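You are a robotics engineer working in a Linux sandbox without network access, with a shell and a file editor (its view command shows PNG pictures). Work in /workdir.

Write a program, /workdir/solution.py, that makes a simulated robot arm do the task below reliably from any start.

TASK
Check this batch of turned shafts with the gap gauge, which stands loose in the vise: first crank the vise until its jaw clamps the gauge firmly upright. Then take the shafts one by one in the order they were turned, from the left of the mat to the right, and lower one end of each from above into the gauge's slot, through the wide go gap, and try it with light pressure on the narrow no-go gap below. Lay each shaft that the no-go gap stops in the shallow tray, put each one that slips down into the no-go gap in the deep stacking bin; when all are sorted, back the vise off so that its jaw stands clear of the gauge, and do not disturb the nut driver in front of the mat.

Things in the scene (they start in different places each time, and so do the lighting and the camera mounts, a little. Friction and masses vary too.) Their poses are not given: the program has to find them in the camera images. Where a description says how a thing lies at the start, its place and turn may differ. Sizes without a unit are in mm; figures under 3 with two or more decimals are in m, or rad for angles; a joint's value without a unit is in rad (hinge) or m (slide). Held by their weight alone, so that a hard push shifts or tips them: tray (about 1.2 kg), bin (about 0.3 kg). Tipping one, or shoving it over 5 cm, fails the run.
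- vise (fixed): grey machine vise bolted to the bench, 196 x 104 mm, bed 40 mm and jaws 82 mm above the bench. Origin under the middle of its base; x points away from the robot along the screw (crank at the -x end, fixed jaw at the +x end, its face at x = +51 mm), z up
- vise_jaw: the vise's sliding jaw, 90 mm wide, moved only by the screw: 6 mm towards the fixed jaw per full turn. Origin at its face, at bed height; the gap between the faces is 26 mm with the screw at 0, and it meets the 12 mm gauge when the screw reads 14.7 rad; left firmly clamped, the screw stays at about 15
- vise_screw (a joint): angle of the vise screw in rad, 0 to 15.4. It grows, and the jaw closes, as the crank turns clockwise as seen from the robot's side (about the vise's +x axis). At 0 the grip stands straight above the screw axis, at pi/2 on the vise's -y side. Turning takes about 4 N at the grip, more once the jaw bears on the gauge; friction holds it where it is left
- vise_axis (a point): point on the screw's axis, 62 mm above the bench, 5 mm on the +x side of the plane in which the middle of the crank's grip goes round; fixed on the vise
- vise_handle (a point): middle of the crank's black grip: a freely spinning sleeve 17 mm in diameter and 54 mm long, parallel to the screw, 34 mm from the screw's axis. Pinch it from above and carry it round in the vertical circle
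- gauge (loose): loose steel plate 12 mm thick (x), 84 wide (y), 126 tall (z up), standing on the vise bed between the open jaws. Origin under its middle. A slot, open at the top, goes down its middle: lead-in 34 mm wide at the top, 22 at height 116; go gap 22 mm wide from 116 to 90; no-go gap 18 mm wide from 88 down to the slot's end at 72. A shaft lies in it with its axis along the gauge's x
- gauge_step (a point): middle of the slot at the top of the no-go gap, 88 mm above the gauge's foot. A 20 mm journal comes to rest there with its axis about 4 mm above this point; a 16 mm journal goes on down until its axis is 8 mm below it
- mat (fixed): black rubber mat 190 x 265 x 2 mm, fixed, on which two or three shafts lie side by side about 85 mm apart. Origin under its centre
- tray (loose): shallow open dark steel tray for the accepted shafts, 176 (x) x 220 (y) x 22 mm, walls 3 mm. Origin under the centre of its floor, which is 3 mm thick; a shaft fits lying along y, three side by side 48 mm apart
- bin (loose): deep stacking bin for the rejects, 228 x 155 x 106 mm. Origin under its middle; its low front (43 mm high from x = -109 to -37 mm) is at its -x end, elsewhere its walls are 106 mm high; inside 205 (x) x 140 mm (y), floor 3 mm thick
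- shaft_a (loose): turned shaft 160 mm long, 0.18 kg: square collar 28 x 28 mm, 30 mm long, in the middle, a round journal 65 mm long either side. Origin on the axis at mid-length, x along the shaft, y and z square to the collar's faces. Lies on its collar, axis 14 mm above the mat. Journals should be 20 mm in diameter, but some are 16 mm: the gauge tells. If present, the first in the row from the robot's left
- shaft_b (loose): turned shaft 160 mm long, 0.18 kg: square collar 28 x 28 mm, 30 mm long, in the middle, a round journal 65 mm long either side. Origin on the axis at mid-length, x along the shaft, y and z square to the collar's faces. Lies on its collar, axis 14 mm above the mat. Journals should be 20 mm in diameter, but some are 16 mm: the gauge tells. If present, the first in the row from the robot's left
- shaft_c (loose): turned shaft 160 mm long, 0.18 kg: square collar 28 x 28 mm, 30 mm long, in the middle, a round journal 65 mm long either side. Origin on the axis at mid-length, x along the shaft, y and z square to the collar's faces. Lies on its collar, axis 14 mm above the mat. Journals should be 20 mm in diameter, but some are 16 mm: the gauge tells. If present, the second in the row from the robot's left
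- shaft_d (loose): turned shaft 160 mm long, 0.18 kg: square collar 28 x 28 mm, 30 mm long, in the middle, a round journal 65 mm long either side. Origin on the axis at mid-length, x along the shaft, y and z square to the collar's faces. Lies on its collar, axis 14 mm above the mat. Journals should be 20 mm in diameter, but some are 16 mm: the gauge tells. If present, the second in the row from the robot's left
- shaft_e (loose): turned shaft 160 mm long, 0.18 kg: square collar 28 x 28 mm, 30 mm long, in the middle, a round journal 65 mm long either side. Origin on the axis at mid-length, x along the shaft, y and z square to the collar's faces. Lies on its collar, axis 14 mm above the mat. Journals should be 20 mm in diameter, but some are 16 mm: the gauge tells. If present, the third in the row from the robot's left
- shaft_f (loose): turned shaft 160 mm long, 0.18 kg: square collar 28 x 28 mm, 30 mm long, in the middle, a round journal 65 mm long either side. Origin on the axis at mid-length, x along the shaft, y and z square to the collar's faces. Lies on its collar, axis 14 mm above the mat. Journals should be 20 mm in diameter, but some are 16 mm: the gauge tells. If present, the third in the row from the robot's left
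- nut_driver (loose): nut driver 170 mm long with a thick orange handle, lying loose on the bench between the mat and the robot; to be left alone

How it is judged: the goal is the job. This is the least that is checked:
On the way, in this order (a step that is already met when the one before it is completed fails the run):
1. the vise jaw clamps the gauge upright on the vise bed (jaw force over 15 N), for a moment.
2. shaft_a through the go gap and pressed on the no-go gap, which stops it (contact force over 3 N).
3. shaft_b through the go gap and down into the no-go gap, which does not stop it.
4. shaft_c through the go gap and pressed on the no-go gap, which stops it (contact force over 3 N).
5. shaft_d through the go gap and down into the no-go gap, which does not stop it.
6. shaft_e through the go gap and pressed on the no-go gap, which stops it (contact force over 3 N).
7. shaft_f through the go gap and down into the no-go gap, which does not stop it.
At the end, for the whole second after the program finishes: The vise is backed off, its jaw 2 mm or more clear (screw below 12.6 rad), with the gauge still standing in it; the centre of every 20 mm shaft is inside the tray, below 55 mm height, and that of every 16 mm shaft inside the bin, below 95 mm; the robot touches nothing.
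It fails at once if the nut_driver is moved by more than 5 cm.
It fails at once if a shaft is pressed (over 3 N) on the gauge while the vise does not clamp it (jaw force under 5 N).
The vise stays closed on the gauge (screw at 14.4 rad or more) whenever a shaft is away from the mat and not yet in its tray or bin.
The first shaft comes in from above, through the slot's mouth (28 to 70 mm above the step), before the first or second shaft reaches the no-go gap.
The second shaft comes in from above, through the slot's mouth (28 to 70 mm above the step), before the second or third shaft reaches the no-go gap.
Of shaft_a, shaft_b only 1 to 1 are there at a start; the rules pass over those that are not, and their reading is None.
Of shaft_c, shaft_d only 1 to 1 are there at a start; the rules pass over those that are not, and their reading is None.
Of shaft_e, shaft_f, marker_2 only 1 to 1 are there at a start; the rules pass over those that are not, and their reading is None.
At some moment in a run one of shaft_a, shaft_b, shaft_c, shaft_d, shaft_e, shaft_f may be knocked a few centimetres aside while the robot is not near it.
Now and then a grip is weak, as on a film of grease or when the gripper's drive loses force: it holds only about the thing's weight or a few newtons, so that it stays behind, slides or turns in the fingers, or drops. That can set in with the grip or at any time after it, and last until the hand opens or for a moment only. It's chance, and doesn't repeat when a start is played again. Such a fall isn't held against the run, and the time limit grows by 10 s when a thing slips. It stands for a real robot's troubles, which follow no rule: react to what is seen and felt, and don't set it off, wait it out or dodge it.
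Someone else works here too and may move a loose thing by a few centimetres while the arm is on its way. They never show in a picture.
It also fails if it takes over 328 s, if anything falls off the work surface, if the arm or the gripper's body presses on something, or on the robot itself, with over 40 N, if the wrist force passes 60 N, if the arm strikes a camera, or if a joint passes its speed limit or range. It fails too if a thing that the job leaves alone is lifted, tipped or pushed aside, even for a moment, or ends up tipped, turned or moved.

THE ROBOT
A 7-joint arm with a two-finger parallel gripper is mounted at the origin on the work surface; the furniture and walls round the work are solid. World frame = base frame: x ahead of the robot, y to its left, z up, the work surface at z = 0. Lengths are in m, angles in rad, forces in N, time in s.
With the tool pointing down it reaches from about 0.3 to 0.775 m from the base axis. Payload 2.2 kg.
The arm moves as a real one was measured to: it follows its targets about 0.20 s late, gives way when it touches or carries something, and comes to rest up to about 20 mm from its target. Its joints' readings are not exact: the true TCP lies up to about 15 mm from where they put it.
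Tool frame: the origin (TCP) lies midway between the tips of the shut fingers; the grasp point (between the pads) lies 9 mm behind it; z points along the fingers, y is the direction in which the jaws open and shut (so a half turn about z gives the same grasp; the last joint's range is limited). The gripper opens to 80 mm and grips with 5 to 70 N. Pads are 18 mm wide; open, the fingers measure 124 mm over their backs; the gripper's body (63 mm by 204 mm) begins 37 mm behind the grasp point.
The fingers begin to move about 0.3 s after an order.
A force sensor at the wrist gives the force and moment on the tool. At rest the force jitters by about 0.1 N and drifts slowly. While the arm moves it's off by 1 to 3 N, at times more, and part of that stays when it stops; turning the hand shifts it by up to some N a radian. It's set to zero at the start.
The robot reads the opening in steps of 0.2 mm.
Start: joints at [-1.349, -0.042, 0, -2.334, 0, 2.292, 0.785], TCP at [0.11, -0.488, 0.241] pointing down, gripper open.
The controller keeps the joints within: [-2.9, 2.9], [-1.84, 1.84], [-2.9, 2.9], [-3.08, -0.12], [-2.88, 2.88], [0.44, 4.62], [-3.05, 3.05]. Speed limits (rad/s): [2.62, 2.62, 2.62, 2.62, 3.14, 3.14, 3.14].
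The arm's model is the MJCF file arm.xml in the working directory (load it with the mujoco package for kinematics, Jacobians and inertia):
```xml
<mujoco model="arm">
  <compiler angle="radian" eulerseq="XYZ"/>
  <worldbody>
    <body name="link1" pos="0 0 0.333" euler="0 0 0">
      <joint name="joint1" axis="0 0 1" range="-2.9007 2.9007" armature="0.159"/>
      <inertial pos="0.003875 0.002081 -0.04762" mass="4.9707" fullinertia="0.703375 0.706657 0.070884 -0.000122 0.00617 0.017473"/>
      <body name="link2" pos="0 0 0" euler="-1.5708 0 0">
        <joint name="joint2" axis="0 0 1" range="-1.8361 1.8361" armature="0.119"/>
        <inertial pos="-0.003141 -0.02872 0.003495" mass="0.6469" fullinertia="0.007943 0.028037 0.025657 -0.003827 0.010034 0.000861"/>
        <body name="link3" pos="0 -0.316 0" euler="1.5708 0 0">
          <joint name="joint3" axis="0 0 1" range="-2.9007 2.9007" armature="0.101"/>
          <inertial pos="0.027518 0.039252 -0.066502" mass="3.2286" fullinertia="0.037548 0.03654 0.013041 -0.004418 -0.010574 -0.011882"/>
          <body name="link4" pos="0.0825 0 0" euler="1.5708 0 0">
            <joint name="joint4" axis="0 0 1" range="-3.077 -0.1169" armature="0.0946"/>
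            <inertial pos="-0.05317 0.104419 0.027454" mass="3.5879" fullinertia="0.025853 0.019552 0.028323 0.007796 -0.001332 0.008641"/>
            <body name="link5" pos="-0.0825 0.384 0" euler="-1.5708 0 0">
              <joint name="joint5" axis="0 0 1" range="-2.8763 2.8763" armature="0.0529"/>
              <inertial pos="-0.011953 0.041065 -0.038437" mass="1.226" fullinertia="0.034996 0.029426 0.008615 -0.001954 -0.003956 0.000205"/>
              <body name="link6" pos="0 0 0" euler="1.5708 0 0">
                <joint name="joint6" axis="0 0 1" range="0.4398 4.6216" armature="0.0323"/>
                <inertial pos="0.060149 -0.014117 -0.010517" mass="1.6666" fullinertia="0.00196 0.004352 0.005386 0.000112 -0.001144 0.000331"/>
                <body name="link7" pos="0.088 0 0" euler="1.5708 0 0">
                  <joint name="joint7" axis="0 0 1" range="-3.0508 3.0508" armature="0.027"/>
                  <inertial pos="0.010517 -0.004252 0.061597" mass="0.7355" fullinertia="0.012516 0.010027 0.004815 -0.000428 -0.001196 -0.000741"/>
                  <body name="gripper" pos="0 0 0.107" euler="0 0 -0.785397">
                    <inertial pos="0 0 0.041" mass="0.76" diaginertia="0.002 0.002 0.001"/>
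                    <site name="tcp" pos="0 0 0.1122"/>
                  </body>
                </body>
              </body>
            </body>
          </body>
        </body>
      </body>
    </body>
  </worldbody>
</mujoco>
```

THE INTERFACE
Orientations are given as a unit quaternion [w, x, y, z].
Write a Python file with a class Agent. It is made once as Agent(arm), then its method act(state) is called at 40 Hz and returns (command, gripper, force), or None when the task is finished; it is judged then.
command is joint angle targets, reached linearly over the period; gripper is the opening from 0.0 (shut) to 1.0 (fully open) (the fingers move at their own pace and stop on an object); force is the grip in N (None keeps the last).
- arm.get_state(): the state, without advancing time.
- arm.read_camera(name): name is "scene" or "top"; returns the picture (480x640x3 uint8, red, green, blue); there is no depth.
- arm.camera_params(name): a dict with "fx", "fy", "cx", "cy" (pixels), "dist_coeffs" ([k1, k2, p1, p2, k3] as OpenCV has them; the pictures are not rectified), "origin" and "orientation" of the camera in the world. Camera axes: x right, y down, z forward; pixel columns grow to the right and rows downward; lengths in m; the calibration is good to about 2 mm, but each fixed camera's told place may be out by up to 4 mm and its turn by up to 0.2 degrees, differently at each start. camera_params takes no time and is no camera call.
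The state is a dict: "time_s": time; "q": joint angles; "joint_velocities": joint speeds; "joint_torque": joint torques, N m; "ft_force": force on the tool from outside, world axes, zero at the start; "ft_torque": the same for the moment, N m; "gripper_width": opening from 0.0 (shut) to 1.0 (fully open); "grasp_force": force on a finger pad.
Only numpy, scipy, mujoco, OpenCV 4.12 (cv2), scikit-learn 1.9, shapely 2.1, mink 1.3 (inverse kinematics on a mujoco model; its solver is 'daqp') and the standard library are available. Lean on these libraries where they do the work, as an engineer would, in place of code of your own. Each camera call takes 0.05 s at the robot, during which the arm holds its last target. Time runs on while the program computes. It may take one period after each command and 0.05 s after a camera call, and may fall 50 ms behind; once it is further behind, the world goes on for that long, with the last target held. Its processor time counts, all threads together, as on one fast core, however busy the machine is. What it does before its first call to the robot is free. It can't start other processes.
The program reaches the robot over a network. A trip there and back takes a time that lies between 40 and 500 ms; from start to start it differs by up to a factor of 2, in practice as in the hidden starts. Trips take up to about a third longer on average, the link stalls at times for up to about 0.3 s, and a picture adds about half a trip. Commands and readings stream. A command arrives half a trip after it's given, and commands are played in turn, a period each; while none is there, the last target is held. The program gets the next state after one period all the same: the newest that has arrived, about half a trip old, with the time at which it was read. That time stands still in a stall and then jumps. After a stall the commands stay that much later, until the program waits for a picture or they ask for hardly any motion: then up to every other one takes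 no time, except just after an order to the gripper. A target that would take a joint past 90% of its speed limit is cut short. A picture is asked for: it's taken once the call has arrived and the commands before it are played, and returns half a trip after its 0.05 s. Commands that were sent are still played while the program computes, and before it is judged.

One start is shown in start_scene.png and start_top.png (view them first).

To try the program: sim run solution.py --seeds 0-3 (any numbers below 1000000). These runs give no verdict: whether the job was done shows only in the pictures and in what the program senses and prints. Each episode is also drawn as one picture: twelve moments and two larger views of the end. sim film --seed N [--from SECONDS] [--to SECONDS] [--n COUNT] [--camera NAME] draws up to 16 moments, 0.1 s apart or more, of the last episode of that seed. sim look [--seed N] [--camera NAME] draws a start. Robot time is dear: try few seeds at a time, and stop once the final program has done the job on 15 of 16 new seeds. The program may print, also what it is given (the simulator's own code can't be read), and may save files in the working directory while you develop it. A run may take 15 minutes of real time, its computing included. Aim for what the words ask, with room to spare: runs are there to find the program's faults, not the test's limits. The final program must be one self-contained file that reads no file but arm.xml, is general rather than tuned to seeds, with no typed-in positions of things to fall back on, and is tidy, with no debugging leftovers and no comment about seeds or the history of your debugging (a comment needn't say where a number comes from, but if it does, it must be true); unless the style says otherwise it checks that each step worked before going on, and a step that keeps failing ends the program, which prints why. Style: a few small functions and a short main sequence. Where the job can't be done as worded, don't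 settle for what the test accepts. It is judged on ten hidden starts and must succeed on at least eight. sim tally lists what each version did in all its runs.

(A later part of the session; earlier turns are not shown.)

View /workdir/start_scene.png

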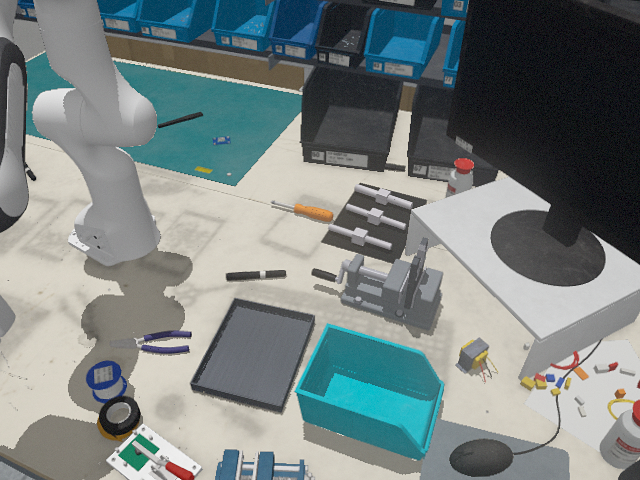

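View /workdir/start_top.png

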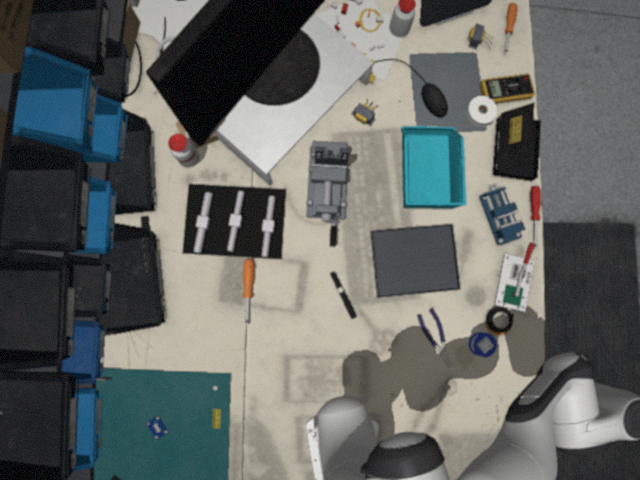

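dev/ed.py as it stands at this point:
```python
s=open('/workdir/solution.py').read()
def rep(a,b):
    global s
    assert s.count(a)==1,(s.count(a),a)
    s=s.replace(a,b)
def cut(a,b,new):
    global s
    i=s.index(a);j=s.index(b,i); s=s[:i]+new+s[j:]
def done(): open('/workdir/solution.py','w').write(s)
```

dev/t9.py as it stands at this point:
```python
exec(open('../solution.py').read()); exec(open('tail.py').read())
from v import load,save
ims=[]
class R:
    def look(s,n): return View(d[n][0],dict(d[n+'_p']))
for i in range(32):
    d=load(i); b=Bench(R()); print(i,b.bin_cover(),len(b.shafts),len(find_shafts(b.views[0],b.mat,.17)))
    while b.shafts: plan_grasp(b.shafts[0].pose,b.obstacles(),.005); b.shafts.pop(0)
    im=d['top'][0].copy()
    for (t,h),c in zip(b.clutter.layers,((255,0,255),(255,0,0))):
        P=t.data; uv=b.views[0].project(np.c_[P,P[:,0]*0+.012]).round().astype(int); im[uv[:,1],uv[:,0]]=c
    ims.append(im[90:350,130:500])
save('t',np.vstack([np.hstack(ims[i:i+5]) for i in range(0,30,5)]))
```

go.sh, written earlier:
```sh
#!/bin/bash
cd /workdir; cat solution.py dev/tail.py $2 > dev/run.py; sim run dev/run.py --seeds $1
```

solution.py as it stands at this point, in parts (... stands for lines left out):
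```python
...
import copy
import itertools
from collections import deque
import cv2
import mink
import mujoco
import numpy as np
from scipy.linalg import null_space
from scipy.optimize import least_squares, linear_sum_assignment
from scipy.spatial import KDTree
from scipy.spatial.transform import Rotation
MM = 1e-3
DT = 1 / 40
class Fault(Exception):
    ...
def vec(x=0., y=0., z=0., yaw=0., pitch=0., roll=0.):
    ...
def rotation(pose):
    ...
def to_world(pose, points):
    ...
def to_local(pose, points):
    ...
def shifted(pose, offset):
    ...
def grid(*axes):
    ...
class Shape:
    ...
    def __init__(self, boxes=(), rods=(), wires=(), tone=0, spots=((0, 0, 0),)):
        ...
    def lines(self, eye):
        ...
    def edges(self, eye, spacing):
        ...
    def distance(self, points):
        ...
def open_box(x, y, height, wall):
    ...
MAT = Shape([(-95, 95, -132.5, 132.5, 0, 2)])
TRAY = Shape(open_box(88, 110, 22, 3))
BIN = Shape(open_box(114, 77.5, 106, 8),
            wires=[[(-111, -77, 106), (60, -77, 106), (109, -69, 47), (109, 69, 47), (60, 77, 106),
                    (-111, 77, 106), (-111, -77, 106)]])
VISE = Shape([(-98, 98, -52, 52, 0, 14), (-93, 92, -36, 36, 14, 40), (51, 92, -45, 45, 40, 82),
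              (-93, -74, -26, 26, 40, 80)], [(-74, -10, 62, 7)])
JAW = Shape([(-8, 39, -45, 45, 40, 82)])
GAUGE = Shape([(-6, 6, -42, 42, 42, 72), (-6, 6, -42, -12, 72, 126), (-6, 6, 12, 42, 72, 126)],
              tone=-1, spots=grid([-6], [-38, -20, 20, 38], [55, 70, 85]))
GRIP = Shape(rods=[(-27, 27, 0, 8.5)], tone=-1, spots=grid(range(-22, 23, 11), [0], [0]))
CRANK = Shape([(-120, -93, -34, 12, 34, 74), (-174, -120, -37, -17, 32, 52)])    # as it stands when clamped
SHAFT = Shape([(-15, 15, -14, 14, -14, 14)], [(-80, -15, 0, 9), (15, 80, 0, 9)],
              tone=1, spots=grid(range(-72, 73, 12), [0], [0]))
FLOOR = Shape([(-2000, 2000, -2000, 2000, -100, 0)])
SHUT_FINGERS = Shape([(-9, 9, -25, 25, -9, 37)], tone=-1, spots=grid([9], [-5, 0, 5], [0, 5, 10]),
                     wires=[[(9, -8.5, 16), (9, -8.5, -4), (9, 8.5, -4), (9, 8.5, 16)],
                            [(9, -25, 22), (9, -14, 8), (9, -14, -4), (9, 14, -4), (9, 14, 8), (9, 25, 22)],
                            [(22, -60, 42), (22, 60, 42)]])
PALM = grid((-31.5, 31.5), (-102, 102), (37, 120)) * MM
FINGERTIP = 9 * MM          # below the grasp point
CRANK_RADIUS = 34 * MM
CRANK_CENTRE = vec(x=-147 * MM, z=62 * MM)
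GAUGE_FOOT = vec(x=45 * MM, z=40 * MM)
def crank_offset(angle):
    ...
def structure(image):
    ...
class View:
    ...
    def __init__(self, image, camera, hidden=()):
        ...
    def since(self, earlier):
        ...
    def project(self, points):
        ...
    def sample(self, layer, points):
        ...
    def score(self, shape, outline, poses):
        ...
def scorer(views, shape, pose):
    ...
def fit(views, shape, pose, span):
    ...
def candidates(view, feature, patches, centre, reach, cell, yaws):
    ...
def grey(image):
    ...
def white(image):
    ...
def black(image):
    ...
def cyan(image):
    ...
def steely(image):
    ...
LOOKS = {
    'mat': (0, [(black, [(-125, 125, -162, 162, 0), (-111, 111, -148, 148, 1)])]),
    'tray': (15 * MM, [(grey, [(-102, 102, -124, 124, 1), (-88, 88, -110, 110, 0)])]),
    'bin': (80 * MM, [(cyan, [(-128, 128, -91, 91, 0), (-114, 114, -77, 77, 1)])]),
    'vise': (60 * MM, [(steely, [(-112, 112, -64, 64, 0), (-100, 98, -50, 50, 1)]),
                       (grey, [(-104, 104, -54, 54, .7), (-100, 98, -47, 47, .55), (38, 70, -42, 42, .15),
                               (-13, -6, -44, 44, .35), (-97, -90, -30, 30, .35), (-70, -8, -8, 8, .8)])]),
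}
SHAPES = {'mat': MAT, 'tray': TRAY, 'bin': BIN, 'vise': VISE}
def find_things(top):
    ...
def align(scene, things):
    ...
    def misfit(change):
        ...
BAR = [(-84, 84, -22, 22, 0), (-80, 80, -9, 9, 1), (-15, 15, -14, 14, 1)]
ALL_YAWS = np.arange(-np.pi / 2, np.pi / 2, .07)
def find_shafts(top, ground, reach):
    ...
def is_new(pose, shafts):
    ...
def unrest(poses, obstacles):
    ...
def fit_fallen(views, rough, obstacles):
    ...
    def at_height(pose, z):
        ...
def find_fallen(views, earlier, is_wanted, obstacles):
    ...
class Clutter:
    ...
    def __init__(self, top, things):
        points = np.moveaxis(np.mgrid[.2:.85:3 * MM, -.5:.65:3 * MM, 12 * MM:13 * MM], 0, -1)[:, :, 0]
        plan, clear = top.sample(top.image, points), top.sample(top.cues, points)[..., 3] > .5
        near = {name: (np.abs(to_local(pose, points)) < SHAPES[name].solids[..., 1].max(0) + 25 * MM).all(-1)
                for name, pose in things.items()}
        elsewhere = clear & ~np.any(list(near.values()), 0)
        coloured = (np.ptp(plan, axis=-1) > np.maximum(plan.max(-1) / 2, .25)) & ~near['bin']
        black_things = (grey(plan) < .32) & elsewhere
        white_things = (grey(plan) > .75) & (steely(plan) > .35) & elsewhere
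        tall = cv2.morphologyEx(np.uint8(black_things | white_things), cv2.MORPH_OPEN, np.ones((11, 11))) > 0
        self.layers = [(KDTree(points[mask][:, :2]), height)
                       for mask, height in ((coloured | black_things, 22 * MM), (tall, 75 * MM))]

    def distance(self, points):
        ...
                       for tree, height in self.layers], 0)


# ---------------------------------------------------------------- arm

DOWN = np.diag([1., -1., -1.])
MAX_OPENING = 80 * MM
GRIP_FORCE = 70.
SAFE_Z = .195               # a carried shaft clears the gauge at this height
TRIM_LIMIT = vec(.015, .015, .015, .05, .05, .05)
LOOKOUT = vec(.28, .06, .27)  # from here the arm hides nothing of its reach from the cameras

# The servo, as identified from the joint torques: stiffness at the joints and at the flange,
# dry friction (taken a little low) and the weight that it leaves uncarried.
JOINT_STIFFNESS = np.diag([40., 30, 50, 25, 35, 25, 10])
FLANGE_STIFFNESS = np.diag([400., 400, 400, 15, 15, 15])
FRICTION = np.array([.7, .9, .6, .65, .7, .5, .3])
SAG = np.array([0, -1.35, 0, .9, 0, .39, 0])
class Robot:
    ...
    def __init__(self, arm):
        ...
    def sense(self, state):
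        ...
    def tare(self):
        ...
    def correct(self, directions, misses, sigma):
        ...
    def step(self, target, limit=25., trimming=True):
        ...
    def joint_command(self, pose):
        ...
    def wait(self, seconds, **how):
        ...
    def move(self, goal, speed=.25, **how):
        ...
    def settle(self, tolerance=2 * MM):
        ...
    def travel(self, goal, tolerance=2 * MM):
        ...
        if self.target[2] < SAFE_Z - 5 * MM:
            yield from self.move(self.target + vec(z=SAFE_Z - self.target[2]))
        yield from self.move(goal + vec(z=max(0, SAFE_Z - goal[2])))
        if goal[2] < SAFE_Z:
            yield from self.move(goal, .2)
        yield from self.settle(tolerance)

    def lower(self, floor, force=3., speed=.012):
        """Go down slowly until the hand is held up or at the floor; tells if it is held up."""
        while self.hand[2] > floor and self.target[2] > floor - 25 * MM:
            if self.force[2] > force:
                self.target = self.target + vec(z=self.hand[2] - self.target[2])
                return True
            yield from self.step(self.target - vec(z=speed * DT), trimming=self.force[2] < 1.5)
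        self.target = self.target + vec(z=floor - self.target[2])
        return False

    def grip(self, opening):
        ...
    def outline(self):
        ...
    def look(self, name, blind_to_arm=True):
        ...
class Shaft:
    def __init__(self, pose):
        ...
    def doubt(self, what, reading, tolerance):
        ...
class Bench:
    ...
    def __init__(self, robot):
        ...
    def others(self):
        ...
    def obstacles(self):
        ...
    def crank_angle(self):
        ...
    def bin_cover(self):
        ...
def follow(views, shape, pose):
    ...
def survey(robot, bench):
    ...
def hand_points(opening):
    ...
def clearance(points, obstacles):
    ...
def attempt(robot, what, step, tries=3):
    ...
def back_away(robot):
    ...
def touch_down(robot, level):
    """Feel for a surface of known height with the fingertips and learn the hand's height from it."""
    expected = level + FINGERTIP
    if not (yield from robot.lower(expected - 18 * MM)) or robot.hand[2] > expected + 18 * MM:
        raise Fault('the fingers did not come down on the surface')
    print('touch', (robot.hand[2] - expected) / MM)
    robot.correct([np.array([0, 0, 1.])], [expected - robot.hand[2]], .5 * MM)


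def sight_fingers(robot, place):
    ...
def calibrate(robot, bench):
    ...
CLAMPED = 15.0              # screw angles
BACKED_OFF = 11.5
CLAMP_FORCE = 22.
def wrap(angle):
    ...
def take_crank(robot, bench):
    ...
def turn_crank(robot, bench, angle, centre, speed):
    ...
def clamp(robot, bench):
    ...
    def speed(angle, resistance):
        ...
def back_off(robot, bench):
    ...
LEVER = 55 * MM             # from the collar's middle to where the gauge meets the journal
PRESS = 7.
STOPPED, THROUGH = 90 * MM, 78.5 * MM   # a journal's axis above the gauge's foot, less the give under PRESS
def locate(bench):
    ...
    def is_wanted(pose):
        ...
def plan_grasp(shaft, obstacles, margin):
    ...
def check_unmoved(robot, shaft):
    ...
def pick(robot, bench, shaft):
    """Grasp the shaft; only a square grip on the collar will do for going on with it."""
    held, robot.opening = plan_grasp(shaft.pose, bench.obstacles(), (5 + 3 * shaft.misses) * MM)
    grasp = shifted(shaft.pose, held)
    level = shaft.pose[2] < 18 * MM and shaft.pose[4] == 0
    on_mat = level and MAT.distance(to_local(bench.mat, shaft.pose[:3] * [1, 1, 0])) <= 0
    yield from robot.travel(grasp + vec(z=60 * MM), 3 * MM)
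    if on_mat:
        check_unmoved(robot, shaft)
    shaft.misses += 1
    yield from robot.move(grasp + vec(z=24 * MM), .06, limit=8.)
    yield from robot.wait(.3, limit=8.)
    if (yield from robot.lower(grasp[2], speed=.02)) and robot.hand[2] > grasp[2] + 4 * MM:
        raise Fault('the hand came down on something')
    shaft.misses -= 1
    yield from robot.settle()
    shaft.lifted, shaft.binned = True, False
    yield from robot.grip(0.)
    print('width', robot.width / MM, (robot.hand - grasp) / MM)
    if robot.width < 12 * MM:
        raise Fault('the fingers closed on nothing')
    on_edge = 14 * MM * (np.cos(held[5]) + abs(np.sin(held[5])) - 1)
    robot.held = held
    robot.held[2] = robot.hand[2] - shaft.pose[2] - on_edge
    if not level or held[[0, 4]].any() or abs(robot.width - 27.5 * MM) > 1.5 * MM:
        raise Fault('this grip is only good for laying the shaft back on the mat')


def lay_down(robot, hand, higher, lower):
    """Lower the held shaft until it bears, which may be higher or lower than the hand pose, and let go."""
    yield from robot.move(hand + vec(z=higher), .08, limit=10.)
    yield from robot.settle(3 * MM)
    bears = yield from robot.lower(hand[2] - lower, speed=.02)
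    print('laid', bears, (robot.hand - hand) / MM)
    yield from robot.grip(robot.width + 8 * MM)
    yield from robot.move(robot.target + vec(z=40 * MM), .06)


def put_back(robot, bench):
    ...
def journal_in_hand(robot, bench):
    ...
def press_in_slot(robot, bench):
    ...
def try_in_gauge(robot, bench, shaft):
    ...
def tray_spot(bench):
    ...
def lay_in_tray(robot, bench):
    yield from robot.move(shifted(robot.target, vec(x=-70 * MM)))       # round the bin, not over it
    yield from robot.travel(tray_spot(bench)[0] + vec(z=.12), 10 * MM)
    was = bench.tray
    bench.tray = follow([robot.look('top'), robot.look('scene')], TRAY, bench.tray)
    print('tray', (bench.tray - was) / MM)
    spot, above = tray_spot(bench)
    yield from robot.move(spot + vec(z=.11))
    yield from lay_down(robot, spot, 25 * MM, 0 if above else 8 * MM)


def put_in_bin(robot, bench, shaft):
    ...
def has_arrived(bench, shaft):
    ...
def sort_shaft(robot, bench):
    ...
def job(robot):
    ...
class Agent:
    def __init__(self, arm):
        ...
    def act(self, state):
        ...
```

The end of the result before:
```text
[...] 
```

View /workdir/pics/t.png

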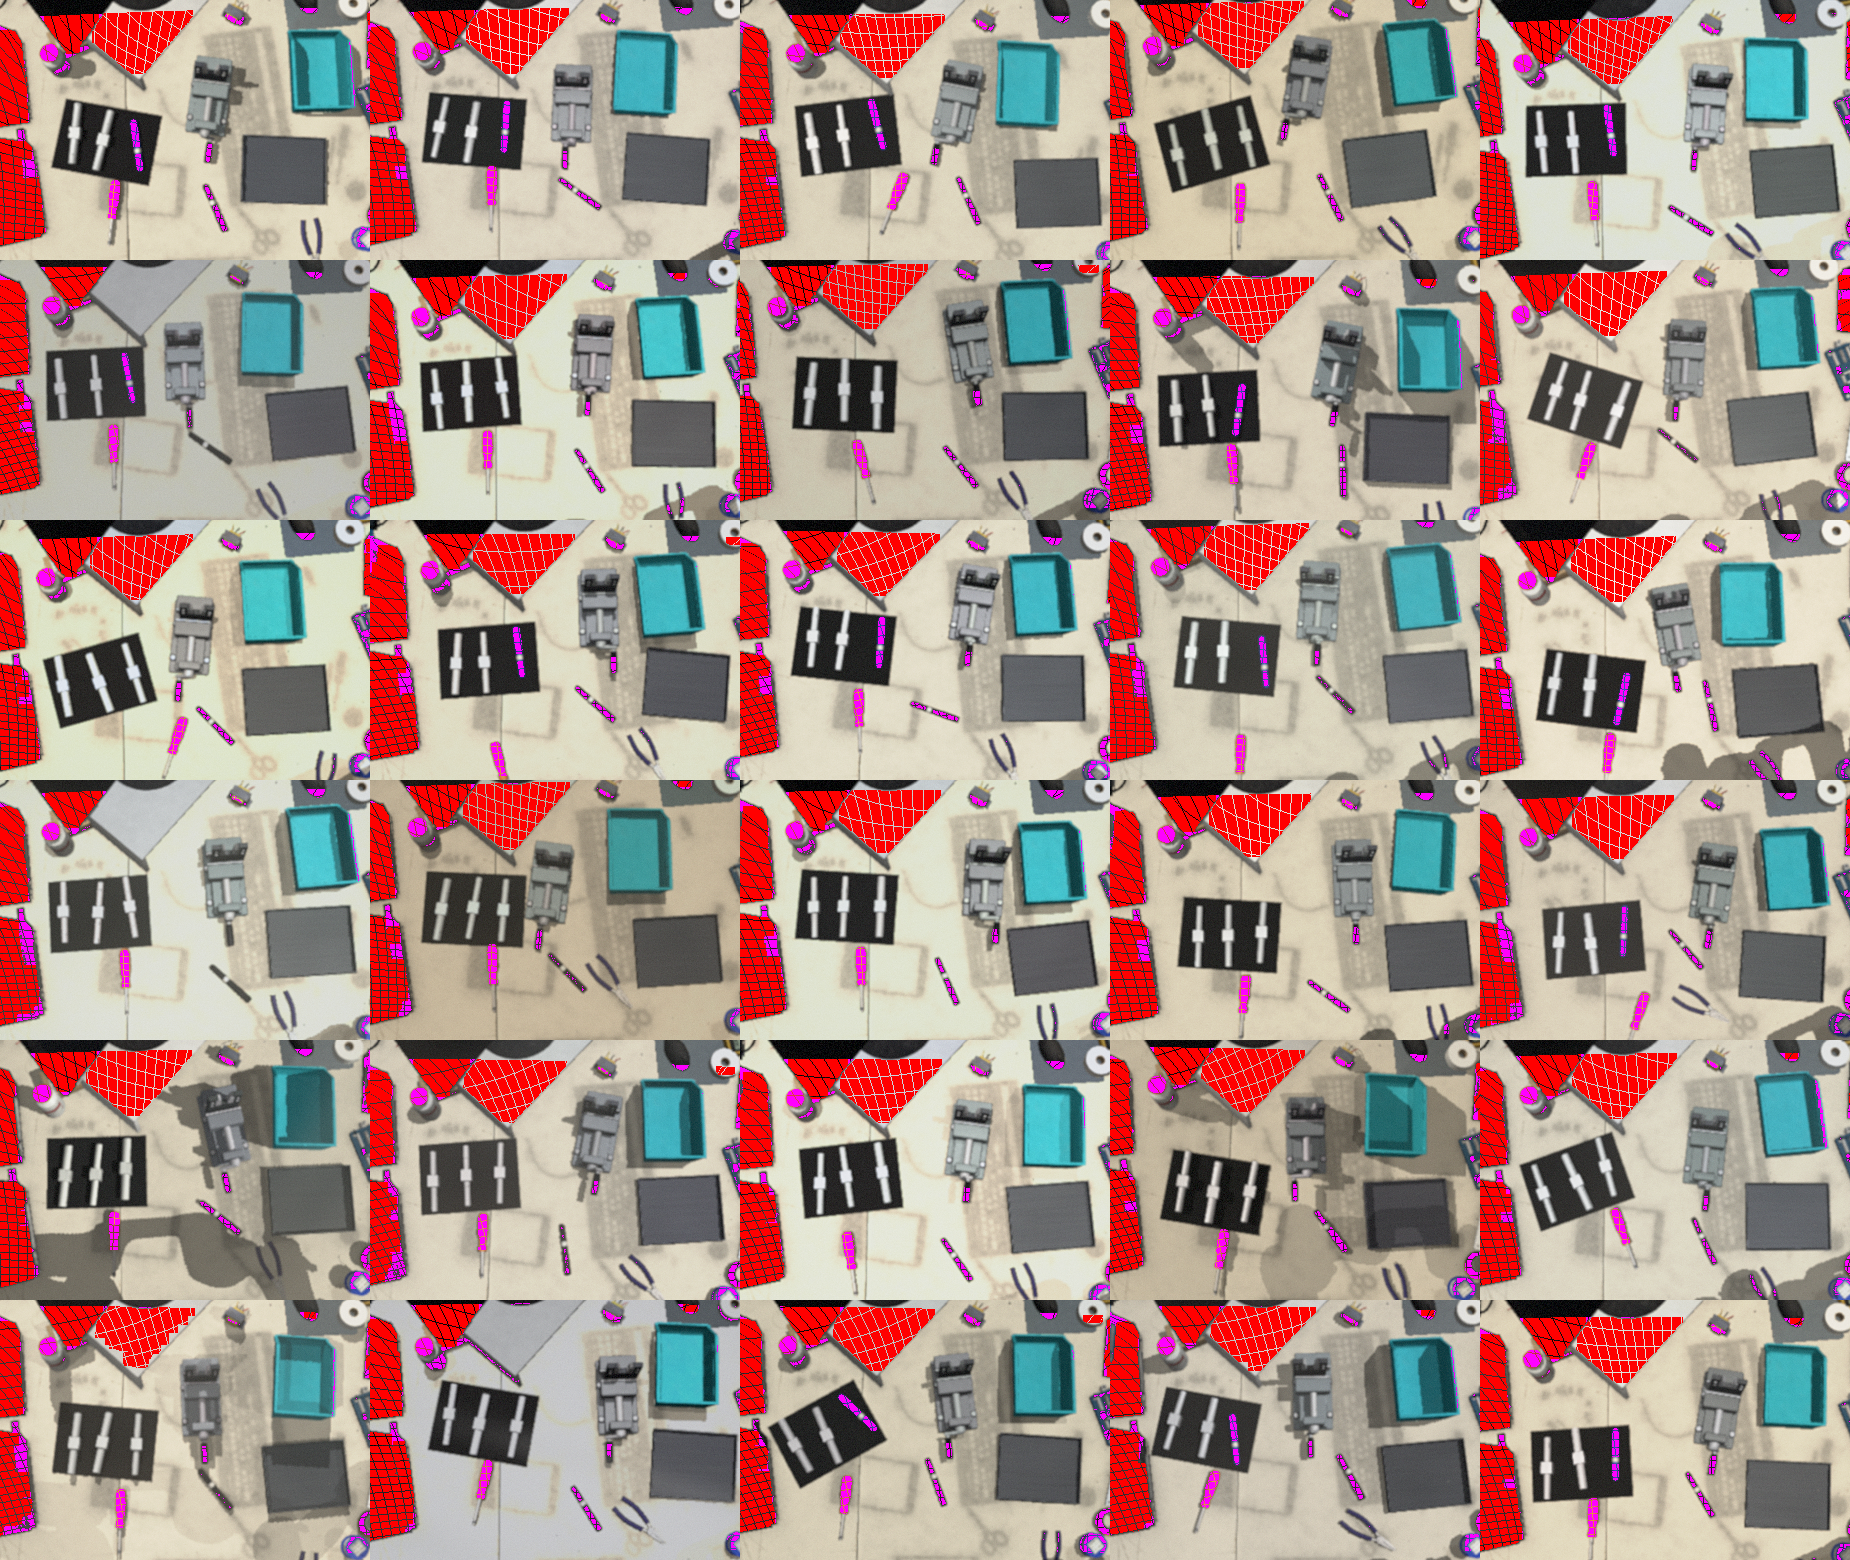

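```bash
cd /workdir/dev; python - <<'E'
from ed import *
rep("(tall, 75 * MM)","(tall, 68 * MM)")
cut("    def lower(","    def grip(",'''    def lower(self, floor, speed):
        """Go down slowly until the hand is held up or at the floor; tells if it is held up."""
        for _ in range(round(((self.target[2] - floor) / speed + .7) / DT)):
            if self.force[2] > TOUCH:
                self.target = self.target + vec(z=self.hand[2] - self.target[2])
                return True
            drop = min(speed * DT, self.target[2] - floor)
            yield from self.step(self.target - vec(z=drop), trimming=self.force[2] < TOUCH / 2)
        return False

''')
rep("GRIP_FORCE = 70.\n","GRIP_FORCE = 70.\nTOUCH = 3.                  # the force that counts as contact\n")
rep("robot.lower(expected - 18 * MM)","robot.lower(expected - 22 * MM, .012)")
rep("grasp[2], speed=.02","grasp[2], .02")
rep("hand[2] - lower, speed=.02","hand[2] - lower, .02")
rep("0 if above else 8 * MM","0 if above else 10 * MM")
done()
E
python t9.py | grep -v DIAM | grep -v '\[0. 0. 0. 0. 0. 0.\] 0.048' | grep grasp; ./go.sh 0,1,7,8
```

```text
   0.0 grasp [500.16 403.97  16.   221.2    0.     0.  ] 7.485 [  0.  -4.   0.   0.   0. 120.] 0.048
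   0.0 grasp [443.92 394.24  16.   227.2    0.     0.  ] 8.199 [ 0. -4.  0.  0.  0.  0.] 0.048
   0.0 grasp [520.89 407.34  16.   105.2    0.     0.  ] 6.445 [  0.  -4.   0.   0.   0. 120.] 0.048
   0.0 grasp [512.36 423.19  16.   165.2    0.     0.  ] 5.242 [  0.  -4.   0.   0.   0. 120.] 0.048
   0.0 grasp [482.83 409.57  16.   109.2    0.     0.  ] 9.583 [-52.   0.   5.   0.   0. 250.] 0.038
   0.0 grasp [445.11 409.07  16.   205.2    0.     0.  ] 8.871 [ 52.   0.   5.   0.   0. 250.] 0.038
   0.0 grasp [520.84 423.45  16.    63.2    0.     0.  ] 12.507 [   0.    0.    0.    0. -300.    0.] 0.048
   0.0 grasp [508.8 233.9  16.  -90.8   0.    0. ] 5.195 [ -52.    4.    5.    0.    0. -250.] 0.038
   0.0 grasp [509.28 413.29  16.    83.2    0.     0.  ] 6.961 [  0.  -4.   0.   0.   0. 120.] 0.048
   0.0 grasp [467.75 415.87  16.   375.2    0.     0.  ] 5.015 [-52.  -4.   0.   0.   0.   0.] 0.038
   0.0 grasp [464.55 424.15  16.   565.2    0.     0.  ] 7.337 [ 35.   0.   5.   0.   0. 250.] 0.038
   0.0 grasp [ 529.52  422.61   16.   -248.8     0.      0.  ] 6.458 [ 52.  -4.   0.   0.   0. 120.] 0.038
   0.0 grasp [438.16 411.55  16.    27.2    0.     0.  ] 7.524 [-35.   0.   5.   0.   0. 250.] 0.038
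   0.0 grasp [519.83 410.92  16.    47.2    0.     0.  ] 6.888 [  0.  -4.   0.   0.   0. 120.] 0.048
seed 0: ran (164.07 s, 10.33 s of it while the program computed)
  peaks (forces smoothed over 0.04 s; joint_speed as a share of its limit): {'wrist_N': 27.78, 'joint_speed': 0.71}; upsets: ['shaft_a knocked at 46.3 s']
  printed:
       0.0 DIAMETERS [21.0, 17.0]
       9.4 touch 2.437
      12.0 sight [-0.55  4.15] 0.325
      14.2 sight [0.32 4.46] 0.267
      17.1 sight [ 3.45 -2.74] 0.369
      42.2 centre [0.   2.32 3.85]
      46.4 clamp 14.925 14.826
      46.4 fallen 
       [423.58 417.43  15.     0.22   0.     0.  ] 0.38 
       [423.72 417.55  15.     0.22   0.     0.  ] 0.38 
       [618.91  -1.4  131.82   1.36   0.18   0.  ] 0.00 
       [630.49  47.08 123.01   1.31   0.27   0.  ] -0.03
      46.4 grasp [423.58 417.43  15.   217.2    0.     0.  ] 5.615 [  0.   0.   5.   0.   0. 250.] 0.040
      55.0 hover 0.285 0.289
      59.4 width 30.313 [ 0.53  0.39  1.27  0.04 -0.5   0.91]
      59.4 sorting a shaft: this grip is only good for laying the shaft back on the mat
      68.6 laid True [ 0.45  0.21  4.71  0.7  -0.83  0.21]
      73.9 grasp [503.46 386.31  16.   153.2    0.     0.  ] 6.953 [0. 0. 0. 0. 0. 0.] 0.048
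      79.1 hover 0.453 0.455
      84.1 width 27.461 [ 0.38 -0.01  0.89 -0.12 -0.03  0.01]
      87.6 inhand [ 0.15 -0.    4.05] 0.008 0.176
      95.2 height 89.551 [-2.49  0.83  7.36] [  1.3    0.47 -57.56]
      97.8 inhand [ 0.29 -0.    4.55] 0.018 0.171
      97.8 GOOD
      98.7 spot [-48. -14.  17.   0.   0.   0.] 7.000 0
     101.3 tray [ 0.13  0.75  0.   -4.    0.    0.  ]
     101.3 spot [-48.  14.  17.   0.   0.   0.] 7.000 0
     106.0 laid True [ 0.1  -0.15  0.28  0.03 -0.81  0.92]
     111.0 in tray 1
     111.0 grasp [520.12 324.72  16.   177.2    0.     0.  ] 20.000 [0. 0. 0. 0. 0. 0.] 0.048
     116.4 hover 0.494 0.494
     121.1 width 27.461 [ 0.46  0.16  1.2  -0.08 -0.25 -0.18]
     124.4 inhand [-0.02 -0.    2.97] -0.024 0.177
     133.2 height 78.284 [-1.82  0.29  7.09] [  3.23   0.81 -68.51]
     136.0 inhand [0.75 0.   5.03] 0.004 0.175
     136.0 REJECT
     138.7 bin [-0.03  2.4   0.   -2.    0.    0.  ]
     145.3 cover 0.000 0.288
     156.6 centre [0.   1.68 4.73]
     161.5 open 11.623
     161.5 errors [ 2.76  2.24  1.58 -3.44  2.02 -2.98  0.    1.2   2.94 -0.29] /workdir/data/run_1799225312972859224.pkl
seed 1: ran (193.21 s, 8.53 s of it while the program computed)
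  peaks (forces smoothed over 0.04 s; joint_speed as a share of its limit): {'wrist_N': 26.46, 'joint_speed': 0.69}; upsets: ['shaft_c knocked at 38.8 s']
  printed:
       0.0 DIAMETERS [17.0, 20.0, 17.0]
       9.4 touch 2.319
      12.0 sight [-6.37 10.59] 0.429
      14.2 sight [-0.24  2.84] 0.375
      17.3 sight [2.73 0.82] 0.375
      41.0 centre [-0.    1.14  1.92]
      46.1 clamp 14.905 14.806
      46.1 grasp [440.47 400.1   16.    49.2    0.     0.  ] 5.235 [-70.   4.   5.   0.   0. 250.] 0.038
      51.9 hover 0.411 0.542
      56.5 width 14.706 [ 0.38  0.49  0.44  0.54 -0.16  0.73]
      56.5 sorting a shaft: this grip is only good for laying the shaft back on the mat
      66.5 laid True [-0.   -0.01  4.69 -0.6  -0.37  0.01]
      71.1 grasp [469.13 284.6   16.   197.2    0.     0.  ] 10.307 [0. 0. 0. 0. 0. 0.] 0.048
      75.9 hover 0.499 0.500
      80.4 width 27.461 [ 0.4   0.62  1.53  0.36 -1.19  0.95]
      84.0 inhand [-2.27 -0.   -0.31] 0.028 0.146
      92.6 height 78.864 [-1.62 -0.11  6.74] [  2.62   0.5  -67.61]
      95.5 inhand [-3.   -0.   -0.99] -0.006 0.150
      95.5 REJECT
      98.5 bin [-0.01  0.15  0.   -2.    0.    0.  ]
     105.3 cover 0.000 0.275
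     105.3 grasp [445.66 367.07  16.   211.2    0.     0.  ] 20.000 [0. 0. 0. 0. 0. 0.] 0.048
     110.1 hover 0.517 0.517
     114.7 width 27.461 [ 0.29  0.69  1.38  0.35 -1.23  0.38]
     117.7 inhand [-0.64  0.    0.6 ] 0.036 0.166
     125.0 height 90.219 [-2.82 -0.25  7.35] [  0.47  -0.04 -56.4 ]
     127.8 inhand [-0.76 -0.   -0.29] 0.014 0.167
     127.8 GOOD
     128.7 spot [-48. -14.  17.   0.   0.   0.] 7.000 0
     131.2 tray [ 0.88 -1.11  0.    6.    0.    0.  ]
     131.2 spot [-48. -14.  17.   0.   0.   0.] 7.000 0
     136.1 laid True [-0.21 -0.78  0.85  0.08 -1.61  2.52]
     141.2 in tray 1
     141.2 grasp [488.3  218.45  16.   221.2    0.     0.  ] 20.000 [0. 0. 0. 0. 0. 0.] 0.048
     146.3 hover 0.466 0.466
     150.9 width 27.461 [ 0.21  0.68  1.17  0.39 -1.05  0.12]
     154.0 inhand [-2.1   0.   -0.28] 0.010 0.146
     162.6 height 78.967 [-1.92 -0.01  7.32] [  2.74   0.5  -67.87]
     165.4 inhand [-2.71 -0.    0.77] -0.020 0.150
     165.4 REJECT
     168.2 bin [ 0.58  0.21  0.   -6.    0.    0.  ]
     175.0 cover 0.275 0.429
     186.2 centre [-0.    0.64  2.79]
     190.4 open 11.603
     190.4 errors [ 4.39  1.97  3.11 -2.92  1.53 -3.62 -0.   -4.26  7.56 -0.36] /workdir/data/run_1799225335253103160.pkl
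seed 7: ran (243.94 s, 9.87 s of it while the program computed)
  peaks (forces smoothed over 0.04 s; joint_speed as a share of its limit): {'wrist_N': 26.54, 'joint_speed': 0.67}; upsets: ['shaft_c knocked at 29.2 s']
  printed:
       0.0 DIAMETERS [20.0, 20.0, 20.0]
       8.8 touch 2.692
      11.2 sight [0.19 5.77] 0.426
      13.3 sight [-0.71  2.03] 0.366
      16.4 sight [-0.58  1.39] 0.476
      39.5 centre [-0.   -1.54  1.36]
      43.8 clamp 14.906 14.826
      43.8 grasp [505.62 369.17  16.   -88.8    0.     0.  ] 20.000 [0. 0. 0. 0. 0. 0.] 0.048
      48.6 hover 0.368 0.368
      53.2 width 27.611 [ 0.25  0.25  0.99 -0.06 -0.23 -0.03]
      56.4 inhand [-1.95 -0.    1.4 ] -0.002 0.172
      64.5 height 81.139 [-0.53  0.95  7.08] [  0.22  -1.45 -65.87]
      67.8 inhand [-5.65 -0.01 19.76] -0.398 0.178
      67.8 sorting a shaft: the shaft turned in the fingers while it was pressed
      76.3 laid True [ 0.09  0.35 26.62 -0.23 -0.12  0.46]
      81.0 grasp [511.83 366.32  16.   -42.8    0.     0.  ] 20.000 [0. 0. 0. 0. 0. 0.] 0.048
      85.8 hover 0.379 0.379
      90.4 width 27.461 [ 0.35  0.21  0.81 -0.68 -0.25  0.17]
      93.9 inhand [-3.91  0.    2.62] -0.022 0.174
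     102.5 height 76.686 [-1.59  0.49  6.98] [  0.74  -2.36 -70.5 ]
     105.4 inhand [-3.07 -0.   16.99] -0.310 0.183
     105.4 sorting a shaft: the shaft turned in the fingers while it was pressed
     114.8 laid True [ 1.09  0.88  2.14 -0.31 -1.8   2.04]
     118.9 grasp [500.08 367.73  16.   -46.8    0.     0.  ] 20.000 [0. 0. 0. 0. 0. 0.] 0.048
     123.5 hover 0.367 0.367
     128.1 width 27.461 [ 0.29  0.31  1.06 -1.15 -0.29  0.28]
     131.5 inhand [-1.95  0.    1.43] -0.004 0.171
     138.8 height 89.775 [-2.24  0.19  6.76] [  0.64  -2.61 -57.16]
     141.4 inhand [-2.1   0.    3.57] -0.002 0.170
     141.4 GOOD
     142.4 spot [-48. -14.  17.   0.   0.   0.] 7.000 0
     145.4 tray [ 0.45  0.3   0.   -4.    0.    0.  ]
     145.4 spot [-48. -14.  17.   0.   0.   0.] 7.000 0
     150.1 laid True [ 0.83 -0.62  0.71  0.26 -2.23  3.57]
     154.8 in tray 1
     154.8 grasp [ 463.45  250.69   16.   -122.8     0.      0.  ] 5.851 [0. 0. 0. 0. 0. 0.] 0.048
     159.3 hover 0.277 0.294
     163.8 width 27.461 [ 0.5   0.31  1.06  0.   -0.83  0.36]
     166.8 inhand [-3.9  0.   0.8] 0.002 0.174
     173.9 height 90.052 [-2.96 -0.01  7.34] [  0.69  -2.3  -56.89]
     176.6 inhand [-2.7  -0.    0.23] -0.004 0.176
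     176.6 GOOD
     177.4 spot [ 4. 14. 17.  0.  0.  0.] 7.000 0
     180.6 tray [-0.15  0.3   0.   -2.    0.    0.  ]
     180.6 spot [ 4. 14. 17.  0.  0.  0.] 7.000 0
     185.3 laid True [ 0.91 -0.37  0.94 -0.67 -0.94  3.41]
     190.3 in tray 2
     190.3 grasp [494.01 197.16  16.   -24.8    0.     0.  ] 20.000 [0. 0. 0. 0. 0. 0.] 0.048
     194.3 hover 0.308 0.311
     199.1 width 27.461 [ 0.51  0.27  1.11  0.05 -1.05  0.28]
     201.8 inhand [-2.4   0.    0.56] 0.010 0.172
     209.0 height 90.186 [-2.94 -0.21  7.13] [  1.19  -2.57 -56.7 ]
     211.5 inhand [-3.9  -0.    0.89] 0.004 0.170
     211.5 GOOD
     212.4 spot [ 48. -14.  17. 150.   0.   0.] 4.836 0.018
     215.9 tray [-0.   -0.15  0.    0.    0.    0.  ]
     215.9 spot [ 48. -14.  17. 150.   0.   0.] 4.836 0.018
     220.7 laid False [ 0.52 -0.35  1.17  0.06 -0.11 -1.55]
     225.5 in tray 3
     237.4 centre [-0.   -1.55  0.07]
     241.5 open 11.623
     241.5 errors [ 4.06  4.42  4.51 -0.69  0.24 -0.42  0.   -1.13  2.06 -0.28] /workdir/data/run_1799225454643788395.pkl
seed 8: ran (325.87 s, 14.45 s of it while the program computed)
  peaks (forces smoothed over 0.04 s; joint_speed as a share of its limit): {'wrist_N': 26.27, 'joint_speed': 0.84}; upsets: ['tray was moved 16 mm at 4.3 s', 'shaft_f knocked at 15.1 s']
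  printed:
       0.0 DIAMETERS [21.5, 21.5, 18.0]
       8.9 touch 2.344
      11.4 sight [-3.43  1.98] 0.423
      13.6 sight [-1.07  5.75] 0.416
      16.4 sight [ 1.57 -0.42] 0.421
      40.4 centre [0.   2.77 2.04]
      45.0 clamp 14.895 14.826
      45.0 grasp [445.14 408.92  16.   205.2    0.     0.  ] 6.615 [ 70.   0.   5.   0.   0. 250.] 0.038
      51.3 hover 0.412 0.422
      56.0 width 18.758 [ 0.36  0.15  0.66  0.4  -0.31  0.51]
      56.0 sorting a shaft: this grip is only good for laying the shaft back on the mat
      64.9 laid True [ 1.09  0.5  18.2   1.33 -0.95 -0.58]
      69.8 grasp [436.39 374.7   16.   291.2    0.     0.  ] 8.763 [-35.   0.   0.   0.   0.   0.] 0.038
      74.6 hover 0.513 0.513
      79.0 width 18.758 [ 0.56 -0.16  1.2  -0.01 -0.24  0.06]
      79.0 sorting a shaft: this grip is only good for laying the shaft back on the mat
      88.6 laid True [ 0.44  0.27 -0.28 -0.22 -2.23  0.96]
      92.5 grasp [431.67 376.18  16.   249.2    0.     0.  ] 6.000 [0. 4. 0. 0. 0. 0.] 0.048
      97.3 hover 0.478 0.480
     101.8 width 27.461 [ 0.37  0.22  1.15  0.05 -0.01 -0.07]
     104.9 inhand [ 0.15 -0.    2.77] 0.006 0.137
     112.1 height 89.758 [-2.7   0.14  7.12] [  0.85   0.16 -57.09]
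     114.7 inhand [2.7  0.   4.23] 0.004 0.138
     114.7 GOOD
     115.7 spot [-48. -14.  17.   0.   0.   0.] 7.000 0
     118.7 tray [ 0.29  0.31  0.   -4.    0.    0.  ]
     118.7 spot [-48.  14.  17.   0.   0.   0.] 7.000 0
     123.3 laid True [-0.09 -0.17  0.74 -0.19 -0.35  0.29]
     128.4 in tray 1
     128.4 grasp [449.25 323.22  16.   469.2    0.     0.  ] 4.508 [ -70.    0.    5.    0. -600.  120.] 0.030
     135.4 hover 0.531 0.568
     139.8 width 18.758 [ 0.38  0.34  0.17 -0.61 -1.45  0.25]
     139.8 sorting a shaft: this grip is only good for laying the shaft back on the mat
     150.3 laid True [ 0.12  0.09  3.1  -0.73 -6.09  0.17]
     156.2 grasp [436.38 361.1   16.   229.2    0.     0.  ] 17.242 [0. 0. 0. 0. 0. 0.] 0.048
     161.5 hover 0.487 0.487
     166.3 width 27.461 [ 0.45 -0.49  0.47 -0.26 -0.18 -1.18]
     170.3 inhand [1.61 0.   5.58] 0.038 0.132
     178.5 height 90.096 [-2.23 -0.55  7.03] [  0.42  -3.44 -57.43]
     181.8 inhand [1.58 0.   5.82] 0.050 0.125
     181.8 GOOD
     182.7 spot [  4. -14.  17.   0.   0.   0.] 7.000 0
     186.1 tray [-0.48  1.19  0.    0.    0.    0.  ]
     186.1 spot [  4. -14.  17.   0.   0.   0.] 7.000 0
     191.9 laid True [ 0.63 -0.1   0.27  0.8   0.38  1.12]
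     197.9 in tray 2
     197.9 grasp [478.94 297.14  16.   537.2    0.     0.  ] 20.000 [0. 0. 0. 0. 0. 0.] 0.048
     203.6 hover 0.487 0.488
     208.3 width 27.461 [ 0.7  -0.26  0.88 -0.08 -0.65 -0.68]
     212.0 inhand [-0.   -0.    4.24] -0.012 0.132
     221.1 height 79.084 [-1.93 -0.67  6.94] [  0.97  -2.31 -68.04]
     224.5 inhand [-0.15 -0.    4.29] -0.002 0.135
     224.5 REJECT
     228.9 bin [-5.9   2.59  0.   14.    0.    0.  ]
     231.0 sorting a shaft: the hand bumped into something
     242.9 laid True [ 0.49 -0.13  0.03 -1.8  -1.24  0.06]
     248.9 cover 0.000 0.000
     248.9 grasp [432.83 369.75  16.   259.2    0.     0.  ] 18.822 [0. 0. 0. 0. 0. 0.] 0.048
     254.6 hover 0.515 0.515
     259.4 width 27.461 [ 0.72 -0.36  0.84 -0.39 -0.71 -0.93]
     265.3 bin [-0.03  1.8   0.   22.    0.    0.  ]
     267.5 sorting a shaft: the hand bumped into something
     278.4 laid True [-0.1  -0.05  0.04  0.49  0.11  0.97]
     284.4 cover 0.000 0.000
     284.4 grasp [433.23 370.63  16.   261.2    0.     0.  ] 17.833 [0. 0. 0. 0. 0. 0.] 0.048
     289.9 hover 0.508 0.508
     294.5 width 27.461 [ 0.6  -0.6   0.81 -0.57 -0.36 -1.39]
     300.4 bin [ 0.43  1.66  0.   16.    0.    0.  ]
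     302.4 sorting a shaft: the hand bumped into something
     315.4 laid True [ 0.11  0.11  0.18  0.18 -1.04  1.05]
     321.5 cover 0.000 0.000
     321.5 grasp [433.08 370.59  16.   263.2    0.     0.  ] 17.928 [0. 0. 0. 0. 0. 0.] 0.048
     324.0 errors [ 3.48  1.54  3.9  -4.41  1.27 -3.1  -0.   -1.7   1.16 -0.32] /workdir/data/run_1799225536174410130.pkl
seed 0 drawn, picture: /workdir/pics/film_49_0.png
seed 1 drawn, picture: /workdir/pics/film_49_1.png
seed 7 drawn, picture: /workdir/pics/film_49_7.png
seed 8 drawn, picture: /workdir/pics/film_49_8.png
4 run
```

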